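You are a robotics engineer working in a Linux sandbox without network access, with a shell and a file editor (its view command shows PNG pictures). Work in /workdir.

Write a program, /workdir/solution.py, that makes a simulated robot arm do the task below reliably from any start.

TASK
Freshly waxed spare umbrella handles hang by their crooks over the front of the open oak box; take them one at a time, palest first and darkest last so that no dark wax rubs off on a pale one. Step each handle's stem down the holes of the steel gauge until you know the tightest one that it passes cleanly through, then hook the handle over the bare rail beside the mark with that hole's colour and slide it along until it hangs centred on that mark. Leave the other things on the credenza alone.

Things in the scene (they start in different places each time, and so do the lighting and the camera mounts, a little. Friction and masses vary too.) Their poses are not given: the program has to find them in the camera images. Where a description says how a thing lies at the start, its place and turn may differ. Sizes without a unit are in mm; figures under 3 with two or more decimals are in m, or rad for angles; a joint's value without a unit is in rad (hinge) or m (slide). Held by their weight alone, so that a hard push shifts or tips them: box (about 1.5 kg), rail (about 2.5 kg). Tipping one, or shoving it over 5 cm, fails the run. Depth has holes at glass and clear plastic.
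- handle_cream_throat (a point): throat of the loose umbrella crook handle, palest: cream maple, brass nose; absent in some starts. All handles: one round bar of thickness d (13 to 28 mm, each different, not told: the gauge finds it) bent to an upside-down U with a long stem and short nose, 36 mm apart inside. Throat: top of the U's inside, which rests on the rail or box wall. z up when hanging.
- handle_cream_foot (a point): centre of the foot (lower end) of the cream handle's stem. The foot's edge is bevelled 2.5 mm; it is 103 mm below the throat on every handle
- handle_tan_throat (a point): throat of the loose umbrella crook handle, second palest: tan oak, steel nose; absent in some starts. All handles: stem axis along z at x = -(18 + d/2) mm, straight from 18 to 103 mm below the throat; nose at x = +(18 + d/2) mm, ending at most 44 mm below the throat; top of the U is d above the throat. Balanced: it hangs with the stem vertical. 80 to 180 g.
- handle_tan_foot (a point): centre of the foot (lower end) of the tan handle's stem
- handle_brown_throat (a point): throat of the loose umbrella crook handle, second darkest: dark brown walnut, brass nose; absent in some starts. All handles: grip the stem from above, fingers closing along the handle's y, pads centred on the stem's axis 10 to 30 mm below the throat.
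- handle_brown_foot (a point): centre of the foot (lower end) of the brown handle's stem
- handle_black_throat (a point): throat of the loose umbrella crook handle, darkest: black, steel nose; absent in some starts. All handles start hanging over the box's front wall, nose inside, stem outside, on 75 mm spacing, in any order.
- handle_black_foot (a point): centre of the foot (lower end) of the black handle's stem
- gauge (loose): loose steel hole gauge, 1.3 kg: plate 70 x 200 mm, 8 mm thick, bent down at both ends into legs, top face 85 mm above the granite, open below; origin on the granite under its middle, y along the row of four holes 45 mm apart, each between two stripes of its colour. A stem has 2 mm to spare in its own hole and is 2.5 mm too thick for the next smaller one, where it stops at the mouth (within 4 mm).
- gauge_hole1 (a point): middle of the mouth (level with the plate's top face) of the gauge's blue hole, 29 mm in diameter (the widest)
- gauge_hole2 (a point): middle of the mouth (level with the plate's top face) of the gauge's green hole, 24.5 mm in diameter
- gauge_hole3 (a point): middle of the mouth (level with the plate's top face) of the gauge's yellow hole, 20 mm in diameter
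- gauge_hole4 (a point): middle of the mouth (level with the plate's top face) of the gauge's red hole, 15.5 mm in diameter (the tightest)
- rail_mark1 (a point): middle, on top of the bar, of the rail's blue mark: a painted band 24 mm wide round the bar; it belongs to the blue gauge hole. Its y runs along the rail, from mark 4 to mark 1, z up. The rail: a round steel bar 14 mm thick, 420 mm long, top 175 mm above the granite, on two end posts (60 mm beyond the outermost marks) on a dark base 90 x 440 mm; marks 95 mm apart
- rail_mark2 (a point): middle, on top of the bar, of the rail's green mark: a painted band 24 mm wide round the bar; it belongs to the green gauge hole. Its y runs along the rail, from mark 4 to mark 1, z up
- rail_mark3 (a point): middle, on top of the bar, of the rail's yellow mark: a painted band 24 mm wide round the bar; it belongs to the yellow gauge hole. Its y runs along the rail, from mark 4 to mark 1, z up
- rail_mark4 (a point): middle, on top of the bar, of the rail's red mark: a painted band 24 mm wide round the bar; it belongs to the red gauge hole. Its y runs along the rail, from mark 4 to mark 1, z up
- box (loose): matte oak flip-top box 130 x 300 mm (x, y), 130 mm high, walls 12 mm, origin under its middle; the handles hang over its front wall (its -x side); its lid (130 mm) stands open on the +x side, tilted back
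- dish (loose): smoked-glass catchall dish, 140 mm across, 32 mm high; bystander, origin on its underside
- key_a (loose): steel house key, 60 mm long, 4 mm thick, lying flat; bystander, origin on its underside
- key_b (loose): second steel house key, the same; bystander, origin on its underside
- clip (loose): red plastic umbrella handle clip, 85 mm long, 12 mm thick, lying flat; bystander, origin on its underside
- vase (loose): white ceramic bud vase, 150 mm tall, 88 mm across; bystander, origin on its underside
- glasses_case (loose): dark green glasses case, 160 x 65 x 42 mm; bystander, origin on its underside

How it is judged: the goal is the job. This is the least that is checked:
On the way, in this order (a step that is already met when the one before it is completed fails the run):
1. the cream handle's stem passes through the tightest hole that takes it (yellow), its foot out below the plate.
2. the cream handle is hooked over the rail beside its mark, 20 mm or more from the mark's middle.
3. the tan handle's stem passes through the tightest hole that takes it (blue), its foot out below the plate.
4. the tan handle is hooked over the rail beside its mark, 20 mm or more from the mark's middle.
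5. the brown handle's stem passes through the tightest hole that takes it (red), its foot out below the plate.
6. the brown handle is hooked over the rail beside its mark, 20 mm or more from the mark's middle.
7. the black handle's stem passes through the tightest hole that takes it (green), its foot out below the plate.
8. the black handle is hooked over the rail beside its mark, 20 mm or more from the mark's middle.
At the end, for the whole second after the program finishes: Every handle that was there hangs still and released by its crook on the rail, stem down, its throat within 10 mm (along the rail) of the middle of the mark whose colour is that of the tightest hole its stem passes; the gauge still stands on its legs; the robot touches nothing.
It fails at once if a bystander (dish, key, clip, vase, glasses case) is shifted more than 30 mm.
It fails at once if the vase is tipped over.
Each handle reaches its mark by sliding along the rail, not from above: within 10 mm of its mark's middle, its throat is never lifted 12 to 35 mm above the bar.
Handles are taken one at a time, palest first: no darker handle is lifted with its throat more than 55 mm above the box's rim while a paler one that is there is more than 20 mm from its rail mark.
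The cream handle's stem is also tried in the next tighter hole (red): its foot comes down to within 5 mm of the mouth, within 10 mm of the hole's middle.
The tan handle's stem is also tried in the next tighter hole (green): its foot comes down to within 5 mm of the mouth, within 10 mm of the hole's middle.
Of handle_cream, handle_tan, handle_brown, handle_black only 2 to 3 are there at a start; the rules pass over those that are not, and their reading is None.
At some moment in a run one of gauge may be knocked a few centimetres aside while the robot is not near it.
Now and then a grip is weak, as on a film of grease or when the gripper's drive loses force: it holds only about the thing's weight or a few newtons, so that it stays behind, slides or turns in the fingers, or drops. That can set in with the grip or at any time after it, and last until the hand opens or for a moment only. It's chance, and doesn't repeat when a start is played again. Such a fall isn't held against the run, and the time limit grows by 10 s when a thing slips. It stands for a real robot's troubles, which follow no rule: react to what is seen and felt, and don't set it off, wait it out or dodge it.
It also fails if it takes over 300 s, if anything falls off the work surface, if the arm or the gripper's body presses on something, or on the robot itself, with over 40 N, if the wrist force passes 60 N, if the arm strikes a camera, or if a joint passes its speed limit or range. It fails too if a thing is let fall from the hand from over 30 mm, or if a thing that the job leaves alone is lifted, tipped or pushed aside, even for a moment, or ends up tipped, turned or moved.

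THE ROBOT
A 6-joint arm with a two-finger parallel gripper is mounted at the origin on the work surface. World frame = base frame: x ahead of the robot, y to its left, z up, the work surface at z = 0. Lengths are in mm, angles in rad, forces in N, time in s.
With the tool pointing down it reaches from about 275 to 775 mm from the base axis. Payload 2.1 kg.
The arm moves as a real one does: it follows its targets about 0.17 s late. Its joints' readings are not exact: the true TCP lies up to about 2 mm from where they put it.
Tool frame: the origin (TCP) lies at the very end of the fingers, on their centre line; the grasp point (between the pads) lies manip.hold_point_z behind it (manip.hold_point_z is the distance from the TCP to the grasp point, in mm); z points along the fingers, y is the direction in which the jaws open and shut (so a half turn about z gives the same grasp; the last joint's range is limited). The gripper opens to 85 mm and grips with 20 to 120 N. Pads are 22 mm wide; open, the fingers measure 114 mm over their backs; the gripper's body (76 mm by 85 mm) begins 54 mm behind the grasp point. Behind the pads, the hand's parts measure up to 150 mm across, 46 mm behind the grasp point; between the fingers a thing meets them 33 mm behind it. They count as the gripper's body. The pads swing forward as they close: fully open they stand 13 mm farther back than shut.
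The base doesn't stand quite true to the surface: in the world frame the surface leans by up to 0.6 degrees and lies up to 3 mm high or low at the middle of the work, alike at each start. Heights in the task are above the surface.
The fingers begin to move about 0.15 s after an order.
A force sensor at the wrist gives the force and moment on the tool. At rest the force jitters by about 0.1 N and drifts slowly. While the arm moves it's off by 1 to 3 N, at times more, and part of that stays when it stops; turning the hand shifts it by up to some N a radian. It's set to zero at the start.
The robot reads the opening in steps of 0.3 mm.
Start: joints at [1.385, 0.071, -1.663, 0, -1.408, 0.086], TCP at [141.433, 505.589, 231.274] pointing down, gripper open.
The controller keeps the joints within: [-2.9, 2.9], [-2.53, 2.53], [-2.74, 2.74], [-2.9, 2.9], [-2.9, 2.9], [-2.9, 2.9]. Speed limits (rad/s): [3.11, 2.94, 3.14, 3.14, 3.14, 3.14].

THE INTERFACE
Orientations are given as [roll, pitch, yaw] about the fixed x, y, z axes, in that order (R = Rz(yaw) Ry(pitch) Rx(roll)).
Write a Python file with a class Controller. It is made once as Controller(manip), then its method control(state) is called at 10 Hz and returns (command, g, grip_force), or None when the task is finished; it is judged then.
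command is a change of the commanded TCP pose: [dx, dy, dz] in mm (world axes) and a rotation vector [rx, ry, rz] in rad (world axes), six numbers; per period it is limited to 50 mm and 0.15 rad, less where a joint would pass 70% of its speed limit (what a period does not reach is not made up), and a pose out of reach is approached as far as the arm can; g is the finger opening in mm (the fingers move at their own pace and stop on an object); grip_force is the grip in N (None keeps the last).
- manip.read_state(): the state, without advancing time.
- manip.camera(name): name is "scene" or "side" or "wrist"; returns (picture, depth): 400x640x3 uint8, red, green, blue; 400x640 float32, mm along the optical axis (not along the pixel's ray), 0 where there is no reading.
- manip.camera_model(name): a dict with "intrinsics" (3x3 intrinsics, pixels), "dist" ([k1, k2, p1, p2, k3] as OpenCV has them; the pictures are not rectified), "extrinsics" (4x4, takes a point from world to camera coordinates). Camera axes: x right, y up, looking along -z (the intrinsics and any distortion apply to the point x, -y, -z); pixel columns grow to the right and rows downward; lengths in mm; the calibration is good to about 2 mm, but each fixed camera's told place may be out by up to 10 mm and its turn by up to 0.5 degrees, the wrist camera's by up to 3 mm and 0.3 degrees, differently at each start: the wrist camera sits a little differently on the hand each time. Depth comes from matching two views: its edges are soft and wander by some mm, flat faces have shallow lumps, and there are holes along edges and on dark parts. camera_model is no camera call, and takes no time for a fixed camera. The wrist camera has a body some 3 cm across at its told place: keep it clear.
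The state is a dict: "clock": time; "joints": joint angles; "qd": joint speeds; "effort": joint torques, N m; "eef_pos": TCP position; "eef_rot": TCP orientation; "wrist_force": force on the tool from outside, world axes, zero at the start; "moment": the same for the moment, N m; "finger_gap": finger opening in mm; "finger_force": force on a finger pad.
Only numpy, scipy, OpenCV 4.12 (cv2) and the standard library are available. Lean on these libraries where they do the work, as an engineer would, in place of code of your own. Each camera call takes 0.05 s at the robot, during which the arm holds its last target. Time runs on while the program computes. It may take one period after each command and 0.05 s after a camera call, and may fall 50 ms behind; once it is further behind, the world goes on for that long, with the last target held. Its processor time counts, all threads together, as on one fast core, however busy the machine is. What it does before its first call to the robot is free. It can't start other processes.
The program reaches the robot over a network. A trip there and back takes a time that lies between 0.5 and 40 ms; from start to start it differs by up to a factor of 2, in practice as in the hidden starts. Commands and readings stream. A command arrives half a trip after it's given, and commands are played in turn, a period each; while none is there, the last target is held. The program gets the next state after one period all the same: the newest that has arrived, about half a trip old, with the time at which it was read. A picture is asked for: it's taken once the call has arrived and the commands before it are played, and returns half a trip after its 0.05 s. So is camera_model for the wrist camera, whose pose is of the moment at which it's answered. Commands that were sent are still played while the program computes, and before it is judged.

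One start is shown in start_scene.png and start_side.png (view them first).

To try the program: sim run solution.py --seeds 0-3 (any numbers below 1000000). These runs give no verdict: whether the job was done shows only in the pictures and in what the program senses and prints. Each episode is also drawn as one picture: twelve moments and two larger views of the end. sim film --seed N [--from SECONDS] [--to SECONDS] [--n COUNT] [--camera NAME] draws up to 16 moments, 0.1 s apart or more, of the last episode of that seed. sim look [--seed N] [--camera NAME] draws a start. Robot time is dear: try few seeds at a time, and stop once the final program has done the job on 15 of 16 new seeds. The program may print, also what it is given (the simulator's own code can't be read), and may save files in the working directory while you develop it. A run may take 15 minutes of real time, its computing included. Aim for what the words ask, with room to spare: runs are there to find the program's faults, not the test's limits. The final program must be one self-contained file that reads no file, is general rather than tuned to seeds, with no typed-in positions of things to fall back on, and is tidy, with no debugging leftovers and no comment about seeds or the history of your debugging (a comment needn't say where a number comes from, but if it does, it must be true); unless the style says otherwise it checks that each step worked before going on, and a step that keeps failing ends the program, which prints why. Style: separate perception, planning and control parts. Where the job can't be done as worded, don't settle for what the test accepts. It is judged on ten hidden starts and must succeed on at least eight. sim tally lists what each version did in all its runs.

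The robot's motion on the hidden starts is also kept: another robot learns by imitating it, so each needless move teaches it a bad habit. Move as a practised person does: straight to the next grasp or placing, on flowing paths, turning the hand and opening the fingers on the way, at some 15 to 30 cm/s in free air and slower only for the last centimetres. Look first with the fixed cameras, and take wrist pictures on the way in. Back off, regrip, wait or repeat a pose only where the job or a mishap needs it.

View /workdir/start_scene.png

View /workdir/start_side.png

```bash
cd /workdir; ls -la; sim --help; sim run --help; sim look --help; sim film --help; nproc; python3 -V; python3 -c "import matplotlib"
```

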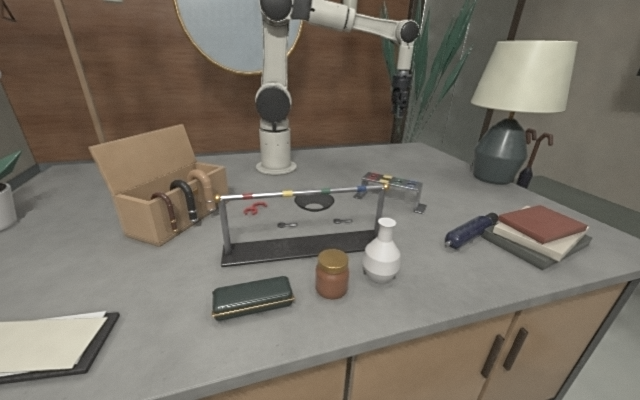

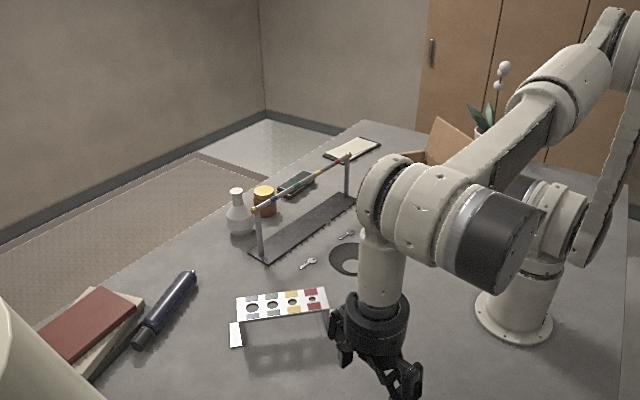

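```text
total 680
drwxr-xr-x  3 agent agent   4096 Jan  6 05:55 .
drwxr-xr-x 23 root  root    4096 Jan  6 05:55 ..
drwxr-xr-x  2 agent agent   4096 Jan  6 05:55 pics
-rw-r--r--  1 agent agent 322040 Jan  1  1970 start_scene.png
-rw-r--r--  1 agent agent 359079 Jan  1  1970 start_side.png
usage: sim [-h] {run,look,film,tally} ...

positional arguments:
  {run,look,film,tally}

options:
  -h, --help            show this help message and exit
usage: sim run [-h] [--seeds SEEDS] [--film] program

positional arguments:
  program

options:
  -h, --help     show this help message and exit
  --seeds SEEDS
  --film
usage: sim look [-h] [--seed SEED] [--camera CAMERA]

options:
  -h, --help       show this help message and exit
  --seed SEED
  --camera CAMERA
usage: sim film [-h] [--seed SEED] [--from START] [--to STOP] [--n N]
                [--camera CAMERA]

options:
  -h, --help       show this help message and exit
  --seed SEED
  --from START
  --to STOP
  --n N
  --camera CAMERA
4
Python 3.13.15
Traceback (most recent call last):
  File "<string>", line 1, in <module>
    import matplotlib
ModuleNotFoundError: No module named 'matplotlib'
```

```bash
cd /workdir; mkdir -p data; cat > cap.py <<'E'
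import numpy as np, pickle, time, os
class Controller:
    def __init__(s, manip):
        s.m=manip
    def control(s, st):
        d={'state':st}
        for n in ('scene','side','wrist'):
            d[n]=(s.m.camera(n), s.m.camera_model(n))
        print(st, s.m.hold_point_z, [a for a in dir(s.m) if not a.startswith('_')])
        for n in ('scene','side','wrist'): print(n, d[n][1])
        f='data/cap_%d.pkl'%int(abs(d['scene'][1]['extrinsics'][0][3])*1000)
        print(f)
        pickle.dump(d,open(f,'wb'))
        return None
E
time sim run cap.py --seeds 0-7; ls -latr data pics
```

```text
seed 0: ran (1.48 s)
  peaks (forces smoothed over 0.04 s; joint_speed as a share of its limit): {'wrist_N': 0.04, 'joint_speed': 0.0}
  printed:
    {'clock': 0.0, 'joints': array([ 1.38449772e+00,  7.06266050e-02, -1.66373640e+00,  7.40416605e-05,
           -1.40770762e+00,  8.64849469e-02]), 'qd': array([ 0.00039898, -0.00030181, -0.00049312, -0.00029701, -0.00028952,
           -0.00029352]), 'effort': array([-1.51417654e-01, -2.78311921e+01,  2.13812071e+01, -8.64605687e-01,
           -8.56168584e-03,  2.25807773e-02]), 'eef_pos': array([141.37708152, 505.4149444 , 231.0386586 ]), 'eef_rot': array([-3.14156116e+00,  4.82492297e-04,  1.29800074e+00]), 'wrist_force': array([0., 0., 0.]), 'moment': array([-4.39764178e-05, -6.18762248e-04,  3.74295719e-04]), 'finger_force': 0.0, 'finger_gap': 85.425} 18.700000000000003 ['Unreachable', 'camera', 'camera_model', 'hold_point_z', 'read_state']
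    scene {'intrinsics': array([[292.74514397,   0.        , 317.87213408],
           [  0.        , 292.74514397, 199.35263305],
           [  0.        ,   0.        ,   1.        ]]), 'dist': array([0.01246468, 0.        , 0.        , 0.        , 0.        ]), 'extrinsics': array([[ 3.06109187e-01,  9.51956929e-01,  8.67011882e-03,
            -1.84402418e+02],
           [-4.50551622e-01,  1.36843598e-01,  8.82200128e-01,
             1.44271905e+02],
           [ 8.38630074e-01, -2.73955900e-01,  4.70794821e-01,
            -1.34673557e+03],
           [ 0.00000000e+00,  0.00000000e+00,  0.00000000e+00,
             1.00000000e+00]])}
    side {'intrinsics': array([[406.57916104,   0.        , 322.20815232],
           [  0.        , 406.57916104, 200.51002858],
           [  0.        ,   0.        ,   1.        ]]), 'dist': array([-0.08309864,  0.        ,  0.        ,  0.        ,  0.        ]), 'extrinsics': array([[-8.15049934e-01, -5.79028250e-01,  2.04912381e-02,
             4.67295260e+02],
           [ 3.37874748e-01, -4.46272652e-01,  8.28662401e-01,
            -2.89837728e+02],
           [-4.70674261e-01,  6.82324707e-01,  5.59373519e-01,
            -9.46288269e+02],
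           [ 0.00000000e+00,  0.00000000e+00,  0.00000000e+00,
             1.00000000e+00]])}
    wrist {'intrinsics': array([[301.14041794,   0.        , 322.48067687],
           [  0.        , 301.14041794, 199.17268158],
           [  0.        ,   0.        ,   1.        ]]), 'dist': array([-0.00374151,  0.        ,  0.        ,  0.        ,  0.        ]), 'extrinsics': array([[ 9.63050928e-01, -2.69318288e-01,  7.54462085e-04,
             2.20501608e+01],
           [ 2.58365420e-01,  9.23086680e-01, -2.84882943e-01,
            -4.66808827e+02],
           [ 7.60277528e-02,  2.74551710e-01,  9.58562016e-01,
            -5.28991836e+02],
           [ 0.00000000e+00,  0.00000000e+00,  0.00000000e+00,
             1.00000000e+00]])}
    data/cap_184402.pkl
seed 1: ran (1.49 s)
  peaks (forces smoothed over 0.04 s; joint_speed as a share of its limit): {'wrist_N': 0.04, 'joint_speed': 0.0}
  printed:
    {'clock': 0.0, 'joints': array([ 1.38450476e+00,  7.06330595e-02, -1.66374622e+00,  6.70311903e-05,
           -1.40770563e+00,  8.65035759e-02]), 'qd': array([-9.81117885e-05,  4.86044133e-05, -3.87093686e-04, -2.77484533e-05,
            1.09373296e-03,  3.33698698e-04]), 'effort': array([ -0.13917588, -27.90521801,  21.40914705,  -0.85622216,
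             0.05381968,   0.05256978]), 'eef_pos': array([141.37504037, 505.41192366, 231.03076166]), 'eef_rot': array([-3.14156929e+00,  4.96128735e-04,  1.29799029e+00]), 'wrist_force': array([0., 0., 0.]), 'moment': array([0.00717181, 0.00478093, 0.00270242]), 'finger_force': 0.0, 'finger_gap': 85.425} 18.700000000000003 ['Unreachable', 'camera', 'camera_model', 'hold_point_z', 'read_state']
    scene {'intrinsics': array([[292.74514397,   0.        , 317.87213408],
           [  0.        , 292.74514397, 199.35263305],
           [  0.        ,   0.        ,   1.        ]]), 'dist': array([0.01246468, 0.        , 0.        , 0.        , 0.        ]), 'extrinsics': array([[ 3.38723644e-01,  9.40829692e-01,  1.02851394e-02,
            -2.08527350e+02],
           [-4.12789666e-01,  1.38774336e-01,  9.00192410e-01,
             1.30011915e+02],
           [ 8.45500434e-01, -3.09162053e-01,  4.35370923e-01,
            -1.33785946e+03],
           [ 0.00000000e+00,  0.00000000e+00,  0.00000000e+00,
             1.00000000e+00]])}
    side {'intrinsics': array([[406.57916104,   0.        , 322.20815232],
           [  0.        , 406.57916104, 200.51002858],
           [  0.        ,   0.        ,   1.        ]]), 'dist': array([-0.08309864,  0.        ,  0.        ,  0.        ,  0.        ]), 'extrinsics': array([[-8.30987877e-01, -5.56152973e-01, -1.23701110e-02,
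             4.82428674e+02],
           [ 3.05063651e-01, -4.74186914e-01,  8.25883127e-01,
            -2.71020137e+02],
           [-4.65183101e-01,  6.82525195e-01,  5.63705633e-01,
            -9.68899358e+02],
           [ 0.00000000e+00,  0.00000000e+00,  0.00000000e+00,
             1.00000000e+00]])}
    wrist {'intrinsics': array([[301.14041794,   0.        , 322.48067687],
           [  0.        , 301.14041794, 199.17268158],
           [  0.        ,   0.        ,   1.        ]]), 'dist': array([-0.00374151,  0.        ,  0.        ,  0.        ,  0.        ]), 'extrinsics': array([[ 9.63050939e-01, -2.69318249e-01,  7.54381800e-04,
             2.20486798e+01],
           [ 2.58365413e-01,  9.23086886e-01, -2.84882280e-01,
            -4.66808684e+02],
           [ 7.60276368e-02,  2.74551053e-01,  9.58562214e-01,
            -5.28992789e+02],
           [ 0.00000000e+00,  0.00000000e+00,  0.00000000e+00,
             1.00000000e+00]])}
    data/cap_208527.pkl
seed 2: ran (1.49 s)
  peaks (forces smoothed over 0.04 s; joint_speed as a share of its limit): {'wrist_N': 0.04, 'joint_speed': 0.0}
  printed:
    {'clock': 0.0, 'joints': array([ 1.38451424e+00,  7.06333006e-02, -1.66374169e+00,  7.33848877e-05,
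           -1.40771329e+00,  8.65092262e-02]), 'qd': array([-0.00018775, -0.0004002 ,  0.00068387,  0.00026153,  0.00074542,
           -0.00082208]), 'effort': array([-1.51214856e-01, -2.79549791e+01,  2.13790010e+01, -8.65731071e-01,
           -3.43933866e-03, -4.06641252e-02]), 'eef_pos': array([141.36812606, 505.41294123, 231.03255597]), 'eef_rot': array([-3.14156334e+00,  5.00031843e-04,  1.29799309e+00]), 'wrist_force': array([0., 0., 0.]), 'moment': array([-0.0001101 ,  0.00104191,  0.0007857 ]), 'finger_force': 0.0, 'finger_gap': 85.425} 18.700000000000003 ['Unreachable', 'camera', 'camera_model', 'hold_point_z', 'read_state']
    scene {'intrinsics': array([[292.74514397,   0.        , 317.87213408],
           [  0.        , 292.74514397, 199.35263305],
           [  0.        ,   0.        ,   1.        ]]), 'dist': array([0.01246468, 0.        , 0.        , 0.        , 0.        ]), 'extrinsics': array([[ 2.88786176e-01,  9.57233083e-01, -1.75319244e-02,
            -1.64000451e+02],
           [-4.39204028e-01,  1.48729890e-01,  8.85990543e-01,
             1.53677855e+02],
           [ 8.50706980e-01, -2.48161729e-01,  4.63371762e-01,
            -1.35566809e+03],
           [ 0.00000000e+00,  0.00000000e+00,  0.00000000e+00,
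             1.00000000e+00]])}
    side {'intrinsics': array([[406.57916104,   0.        , 322.20815232],
           [  0.        , 406.57916104, 200.51002858],
           [  0.        ,   0.        ,   1.        ]]), 'dist': array([-0.08309864,  0.        ,  0.        ,  0.        ,  0.        ]), 'extrinsics': array([[-8.20133105e-01, -5.72147282e-01,  5.40159343e-03,
             4.82727387e+02],
           [ 3.27235030e-01, -4.61282571e-01,  8.24703356e-01,
            -2.97045701e+02],
           [-4.69360123e-01,  6.78134115e-01,  5.65539740e-01,
            -9.84108236e+02],
           [ 0.00000000e+00,  0.00000000e+00,  0.00000000e+00,
             1.00000000e+00]])}
    wrist {'intrinsics': array([[301.14041794,   0.        , 322.48067687],
           [  0.        , 301.14041794, 199.17268158],
           [  0.        ,   0.        ,   1.        ]]), 'dist': array([-0.00374151,  0.        ,  0.        ,  0.        ,  0.        ]), 'extrinsics': array([[ 9.63050928e-01, -2.69318288e-01,  7.54462085e-04,
             2.20498624e+01],
           [ 2.58365420e-01,  9.23086680e-01, -2.84882943e-01,
            -4.66808266e+02],
           [ 7.60277528e-02,  2.74551710e-01,  9.58562016e-01,
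            -5.28992484e+02],
           [ 0.00000000e+00,  0.00000000e+00,  0.00000000e+00,
             1.00000000e+00]])}
    data/cap_164000.pkl
seed 3: ran (1.47 s)
  peaks (forces smoothed over 0.04 s; joint_speed as a share of its limit): {'wrist_N': 0.04, 'joint_speed': 0.0}
  printed:
    {'clock': 0.0, 'joints': array([ 1.38450741e+00,  7.06320333e-02, -1.66374873e+00,  7.25845079e-05,
           -1.40769615e+00,  8.64998649e-02]), 'qd': array([-0.00030614,  0.00028105,  0.00030542,  0.00040462,  0.00016785,
           -0.00065328]), 'effort': array([-1.98463131e-01, -2.80385826e+01,  2.13662831e+01, -8.02397709e-01,
            2.31996595e-02, -8.09549344e-03]), 'eef_pos': array([141.37234266, 505.41465162, 231.02975248]), 'eef_rot': array([-3.14156314e+00,  4.88631474e-04,  1.29799575e+00]), 'wrist_force': array([0., 0., 0.]), 'moment': array([-0.00564596,  0.00088431,  0.00430406]), 'finger_force': 0.0, 'finger_gap': 85.425} 18.700000000000003 ['Unreachable', 'camera', 'camera_model', 'hold_point_z', 'read_state']
    scene {'intrinsics': array([[292.74514397,   0.        , 317.87213408],
           [  0.        , 292.74514397, 199.35263305],
           [  0.        ,   0.        ,   1.        ]]), 'dist': array([0.01246468, 0.        , 0.        , 0.        , 0.        ]), 'extrinsics': array([[ 3.02861890e-01,  9.53018871e-01, -5.45033675e-03,
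            -1.73759399e+02],
           [-4.44104589e-01,  1.46188375e-01,  8.83968367e-01,
             1.61077764e+02],
           [ 8.43235311e-01, -2.65299811e-01,  4.67514942e-01,
            -1.35800389e+03],
           [ 0.00000000e+00,  0.00000000e+00,  0.00000000e+00,
             1.00000000e+00]])}
    side {'intrinsics': array([[406.57916104,   0.        , 322.20815232],
           [  0.        , 406.57916104, 200.51002858],
           [  0.        ,   0.        ,   1.        ]]), 'dist': array([-0.08309864,  0.        ,  0.        ,  0.        ,  0.        ]), 'extrinsics': array([[-8.24810066e-01, -5.65195651e-01,  1.55637838e-02,
             4.59153433e+02],
           [ 3.11012134e-01, -4.30539114e-01,  8.47294237e-01,
            -2.99615143e+02],
           [-4.72186200e-01,  7.03697341e-01,  5.30895701e-01,
            -9.72105067e+02],
           [ 0.00000000e+00,  0.00000000e+00,  0.00000000e+00,
             1.00000000e+00]])}
    wrist {'intrinsics': array([[301.14041794,   0.        , 322.48067687],
           [  0.        , 301.14041794, 199.17268158],
           [  0.        ,   0.        ,   1.        ]]), 'dist': array([-0.00374151,  0.        ,  0.        ,  0.        ,  0.        ]), 'extrinsics': array([[ 9.63050971e-01, -2.69318136e-01,  7.54328561e-04,
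             2.20502720e+01],
           [ 2.58365210e-01,  9.23086631e-01, -2.84883292e-01,
            -4.66808042e+02],
           [ 7.60279266e-02,  2.74552024e-01,  9.58561913e-01,
            -5.28992364e+02],
           [ 0.00000000e+00,  0.00000000e+00,  0.00000000e+00,
             1.00000000e+00]])}
    data/cap_173759.pkl
seed 4: ran (1.47 s)
  peaks (forces smoothed over 0.04 s; joint_speed as a share of its limit): {'wrist_N': 0.04, 'joint_speed': 0.0}
  printed:
    {'clock': 0.0, 'joints': array([ 1.38450642e+00,  7.06333560e-02, -1.66374368e+00,  7.82317924e-05,
           -1.40770416e+00,  8.64993848e-02]), 'qd': array([-3.90431586e-05,  9.21080097e-05,  2.22843557e-05, -3.18697641e-04,
           -2.19226374e-05, -1.22527409e-04]), 'effort': array([ -0.16105984, -27.99877958,  21.36603027,  -0.84334443,
            -0.05392489,  -0.03089167]), 'eef_pos': array([141.370948  , 505.41418505, 231.03127608]), 'eef_rot': array([-3.14155796e+00,  4.93383809e-04,  1.29799432e+00]), 'wrist_force': array([0., 0., 0.]), 'moment': array([ 0.00100155, -0.00187323,  0.00876581]), 'finger_force': 0.0, 'finger_gap': 85.425} 18.700000000000003 ['Unreachable', 'camera', 'camera_model', 'hold_point_z', 'read_state']
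    scene {'intrinsics': array([[292.74514397,   0.        , 317.87213408],
           [  0.        , 292.74514397, 199.35263305],
           [  0.        ,   0.        ,   1.        ]]), 'dist': array([0.01246468, 0.        , 0.        , 0.        , 0.        ]), 'extrinsics': array([[ 3.00999640e-01,  9.53561682e-01, -1.09240851e-02,
            -1.90083873e+02],
           [-4.13846584e-01,  1.40937370e-01,  8.99370704e-01,
             1.05791412e+02],
           [ 8.59145052e-01, -2.66189363e-01,  4.37050342e-01,
            -1.35547693e+03],
           [ 0.00000000e+00,  0.00000000e+00,  0.00000000e+00,
             1.00000000e+00]])}
    side {'intrinsics': array([[406.57916104,   0.        , 322.20815232],
           [  0.        , 406.57916104, 200.51002858],
           [  0.        ,   0.        ,   1.        ]]), 'dist': array([-0.08309864,  0.        ,  0.        ,  0.        ,  0.        ]), 'extrinsics': array([[-8.36539938e-01, -5.47805392e-01,  1.04968415e-02,
             4.54494452e+02],
           [ 3.25258277e-01, -4.81094357e-01,  8.14097827e-01,
            -2.87797468e+02],
           [-4.40917209e-01,  6.84439531e-01,  5.80632882e-01,
            -9.65552690e+02],
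           [ 0.00000000e+00,  0.00000000e+00,  0.00000000e+00,
             1.00000000e+00]])}
    wrist {'intrinsics': array([[301.14041794,   0.        , 322.48067687],
           [  0.        , 301.14041794, 199.17268158],
           [  0.        ,   0.        ,   1.        ]]), 'dist': array([-0.00374151,  0.        ,  0.        ,  0.        ,  0.        ]), 'extrinsics': array([[ 9.63050971e-01, -2.69318136e-01,  7.54328561e-04,
             2.20475351e+01],
           [ 2.58365210e-01,  9.23086631e-01, -2.84883292e-01,
            -4.66808534e+02],
           [ 7.60279266e-02,  2.74552024e-01,  9.58561913e-01,
            -5.28992911e+02],
           [ 0.00000000e+00,  0.00000000e+00,  0.00000000e+00,
             1.00000000e+00]])}
    data/cap_190083.pkl
seed 5: ran (1.49 s)
  peaks (forces smoothed over 0.04 s; joint_speed as a share of its limit): {'wrist_N': 0.04, 'joint_speed': 0.0}
  printed:
    {'clock': 0.0, 'joints': array([ 1.38450794e+00,  7.06258881e-02, -1.66374551e+00,  6.18441593e-05,
           -1.40770282e+00,  8.64905352e-02]), 'qd': array([ 0.00023485,  0.00068053, -0.0001237 , -0.00063942,  0.0005314 ,
           -0.00030482]), 'effort': array([-1.55475947e-01, -2.81022439e+01,  2.13094873e+01, -8.17325311e-01,
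           -6.90762623e-02,  2.62818494e-02]), 'eef_pos': array([141.37536875, 505.41370886, 231.03514084]), 'eef_rot': array([-3.14157346e+00,  4.85038161e-04,  1.29800735e+00]), 'wrist_force': array([0., 0., 0.]), 'moment': array([-0.00843613, -0.00296708, -0.00071972]), 'finger_force': 0.0, 'finger_gap': 85.425} 18.700000000000003 ['Unreachable', 'camera', 'camera_model', 'hold_point_z', 'read_state']
    scene {'intrinsics': array([[292.74514397,   0.        , 317.87213408],
           [  0.        , 292.74514397, 199.35263305],
           [  0.        ,   0.        ,   1.        ]]), 'dist': array([0.01246468, 0.        , 0.        , 0.        , 0.        ]), 'extrinsics': array([[ 3.08947968e-01,  9.50925545e-01,  1.70809990e-02,
            -1.84921350e+02],
           [-4.35704673e-01,  1.25547091e-01,  8.91290842e-01,
             1.36385370e+02],
           [ 8.45406760e-01, -2.82804766e-01,  4.53110222e-01,
            -1.35146631e+03],
           [ 0.00000000e+00,  0.00000000e+00,  0.00000000e+00,
             1.00000000e+00]])}
    side {'intrinsics': array([[406.57916104,   0.        , 322.20815232],
           [  0.        , 406.57916104, 200.51002858],
           [  0.        ,   0.        ,   1.        ]]), 'dist': array([-0.08309864,  0.        ,  0.        ,  0.        ,  0.        ]), 'extrinsics': array([[-8.27344682e-01, -5.61283008e-01, -2.14979455e-02,
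             4.75569964e+02],
           [ 2.93818369e-01, -4.65080406e-01,  8.35087410e-01,
            -2.85952827e+02],
           [-4.78718646e-01,  6.84588637e-01,  5.49697058e-01,
            -9.70184562e+02],
           [ 0.00000000e+00,  0.00000000e+00,  0.00000000e+00,
             1.00000000e+00]])}
    wrist {'intrinsics': array([[301.14041794,   0.        , 322.48067687],
           [  0.        , 301.14041794, 199.17268158],
           [  0.        ,   0.        ,   1.        ]]), 'dist': array([-0.00374151,  0.        ,  0.        ,  0.        ,  0.        ]), 'extrinsics': array([[ 9.63050928e-01, -2.69318288e-01,  7.54462085e-04,
             2.20509522e+01],
           [ 2.58365420e-01,  9.23086680e-01, -2.84882943e-01,
            -4.66808387e+02],
           [ 7.60277528e-02,  2.74551710e-01,  9.58562016e-01,
            -5.28991961e+02],
           [ 0.00000000e+00,  0.00000000e+00,  0.00000000e+00,
             1.00000000e+00]])}
    data/cap_184921.pkl
seed 6: ran (1.47 s)
  peaks (forces smoothed over 0.04 s; joint_speed as a share of its limit): {'wrist_N': 0.04, 'joint_speed': 0.0}
  printed:
    {'clock': 0.0, 'joints': array([ 1.38449708e+00,  7.06247313e-02, -1.66374577e+00,  6.95630270e-05,
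           -1.40771563e+00,  8.65080106e-02]), 'qd': array([-3.49080669e-04,  5.41648429e-04,  2.79705260e-04, -3.75455635e-04,
            7.95647344e-05, -6.88991881e-05]), 'effort': array([-1.78613898e-01, -2.80047378e+01,  2.13752659e+01, -7.90441990e-01,
            5.05871136e-02,  2.52430055e-02]), 'eef_pos': array([141.37764979, 505.4084611 , 231.03520966]), 'eef_rot': array([-3.14156691e+00,  4.97559845e-04,  1.29797777e+00]), 'wrist_force': array([0., 0., 0.]), 'moment': array([ 0.00104344, -0.00564559,  0.00389284]), 'finger_force': 0.0, 'finger_gap': 85.425} 18.700000000000003 ['Unreachable', 'camera', 'camera_model', 'hold_point_z', 'read_state']
    scene {'intrinsics': array([[292.74514397,   0.        , 317.87213408],
           [  0.        , 292.74514397, 199.35263305],
           [  0.        ,   0.        ,   1.        ]]), 'dist': array([0.01246468, 0.        , 0.        , 0.        , 0.        ]), 'extrinsics': array([[ 3.23043161e-01,  9.46354125e-01,  7.54889560e-03,
            -2.03157735e+02],
           [-4.39842270e-01,  1.43070274e-01,  8.86605704e-01,
             1.38533501e+02],
           [ 8.37962943e-01, -2.89732233e-01,  4.62464420e-01,
            -1.34507510e+03],
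           [ 0.00000000e+00,  0.00000000e+00,  0.00000000e+00,
             1.00000000e+00]])}
    side {'intrinsics': array([[406.57916104,   0.        , 322.20815232],
           [  0.        , 406.57916104, 200.51002858],
           [  0.        ,   0.        ,   1.        ]]), 'dist': array([-0.08309864,  0.        ,  0.        ,  0.        ,  0.        ]), 'extrinsics': array([[-8.25126356e-01, -5.64500454e-01,  2.24885354e-02,
             4.56453452e+02],
           [ 3.24295622e-01, -4.40674635e-01,  8.37041346e-01,
            -3.11186779e+02],
           [-4.62600092e-01,  6.97957810e-01,  5.46677282e-01,
            -9.62950571e+02],
           [ 0.00000000e+00,  0.00000000e+00,  0.00000000e+00,
             1.00000000e+00]])}
    wrist {'intrinsics': array([[301.14041794,   0.        , 322.48067687],
           [  0.        , 301.14041794, 199.17268158],
           [  0.        ,   0.        ,   1.        ]]), 'dist': array([-0.00374151,  0.        ,  0.        ,  0.        ,  0.        ]), 'extrinsics': array([[ 9.63050971e-01, -2.69318136e-01,  7.54328561e-04,
             2.20490422e+01],
           [ 2.58365210e-01,  9.23086631e-01, -2.84883292e-01,
            -4.66808145e+02],
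           [ 7.60279266e-02,  2.74552024e-01,  9.58561913e-01,
            -5.28992724e+02],
           [ 0.00000000e+00,  0.00000000e+00,  0.00000000e+00,
             1.00000000e+00]])}
    data/cap_203157.pkl
seed 7: ran (1.48 s)
  peaks (forces smoothed over 0.04 s; joint_speed as a share of its limit): {'wrist_N': 0.04, 'joint_speed': 0.0}
  printed:
    {'clock': 0.0, 'joints': array([ 1.38449966e+00,  7.06335962e-02, -1.66374727e+00,  5.91394997e-05,
           -1.40770410e+00,  8.64928160e-02]), 'qd': array([-2.47127185e-04, -5.09585001e-05,  2.64729351e-04,  6.69061939e-05,
            9.05910535e-04, -7.09035588e-04]), 'effort': array([ -0.16252568, -27.94109074,  21.32950993,  -0.73660528,
            -0.04669496,  -0.07850686]), 'eef_pos': array([141.38010871, 505.41084179, 231.03038022]), 'eef_rot': array([-3.14157705e+00,  4.95511775e-04,  1.29799724e+00]), 'wrist_force': array([0., 0., 0.]), 'moment': array([ 0.00665291, -0.00231892, -0.00614266]), 'finger_force': 0.0, 'finger_gap': 85.425} 18.700000000000003 ['Unreachable', 'camera', 'camera_model', 'hold_point_z', 'read_state']
    scene {'intrinsics': array([[292.74514397,   0.        , 317.87213408],
           [  0.        , 292.74514397, 199.35263305],
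           [  0.        ,   0.        ,   1.        ]]), 'dist': array([0.01246468, 0.        , 0.        , 0.        , 0.        ]), 'extrinsics': array([[ 3.32337844e-01,  9.42872914e-01, -2.32857368e-02,
            -1.89538845e+02],
           [-4.09604704e-01,  1.66526096e-01,  8.96935363e-01,
             1.26380797e+02],
           [ 8.49573742e-01, -2.88547618e-01,  4.41548104e-01,
            -1.32658408e+03],
           [ 0.00000000e+00,  0.00000000e+00,  0.00000000e+00,
             1.00000000e+00]])}
    side {'intrinsics': array([[406.57916104,   0.        , 322.20815232],
           [  0.        , 406.57916104, 200.51002858],
           [  0.        ,   0.        ,   1.        ]]), 'dist': array([-0.08309864,  0.        ,  0.        ,  0.        ,  0.        ]), 'extrinsics': array([[-8.21913698e-01, -5.69277307e-01, -1.95248755e-02,
             4.74620768e+02],
           [ 3.17572972e-01, -4.86423996e-01,  8.13965051e-01,
            -2.59413462e+02],
           [-4.72869200e-01,  6.62808452e-01,  5.80585631e-01,
            -9.67681076e+02],
           [ 0.00000000e+00,  0.00000000e+00,  0.00000000e+00,
             1.00000000e+00]])}
    wrist {'intrinsics': array([[301.14041794,   0.        , 322.48067687],
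           [  0.        , 301.14041794, 199.17268158],
           [  0.        ,   0.        ,   1.        ]]), 'dist': array([-0.00374151,  0.        ,  0.        ,  0.        ,  0.        ]), 'extrinsics': array([[ 9.63050928e-01, -2.69318288e-01,  7.54462085e-04,
             2.20463496e+01],
           [ 2.58365420e-01,  9.23086680e-01, -2.84882943e-01,
            -4.66807485e+02],
           [ 7.60277528e-02,  2.74551710e-01,  9.58562016e-01,
            -5.28994529e+02],
           [ 0.00000000e+00,  0.00000000e+00,  0.00000000e+00,
             1.00000000e+00]])}
    data/cap_189538.pkl
8 run
pics:
total 8
drwxr-xr-x 2 agent agent 4096 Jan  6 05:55 .
drwxr-xr-x 4 agent agent 4096 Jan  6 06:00 ..

data:
total 42056
drwxr-xr-x 4 agent agent    4096 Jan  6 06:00 ..
-rw-r--r-- 1 agent agent 5378159 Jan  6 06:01 cap_208527.pkl
-rw-r--r-- 1 agent agent 5378159 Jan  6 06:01 cap_184402.pkl
-rw-r--r-- 1 agent agent 5378159 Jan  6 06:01 cap_173759.pkl
-rw-r--r-- 1 agent agent 5378159 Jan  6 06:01 cap_164000.pkl
-rw-r--r-- 1 agent agent 5378159 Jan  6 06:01 cap_184921.pkl
-rw-r--r-- 1 agent agent 5378159 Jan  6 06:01 cap_203157.pkl
-rw-r--r-- 1 agent agent 5378159 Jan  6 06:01 cap_190083.pkl
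drwxr-xr-x 2 agent agent    4096 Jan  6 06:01 .
-rw-r--r-- 1 agent agent 5378159 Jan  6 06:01 cap_189538.pkl

real	0m16.524s
user	0m0.031s
sys	0m0.008s
```

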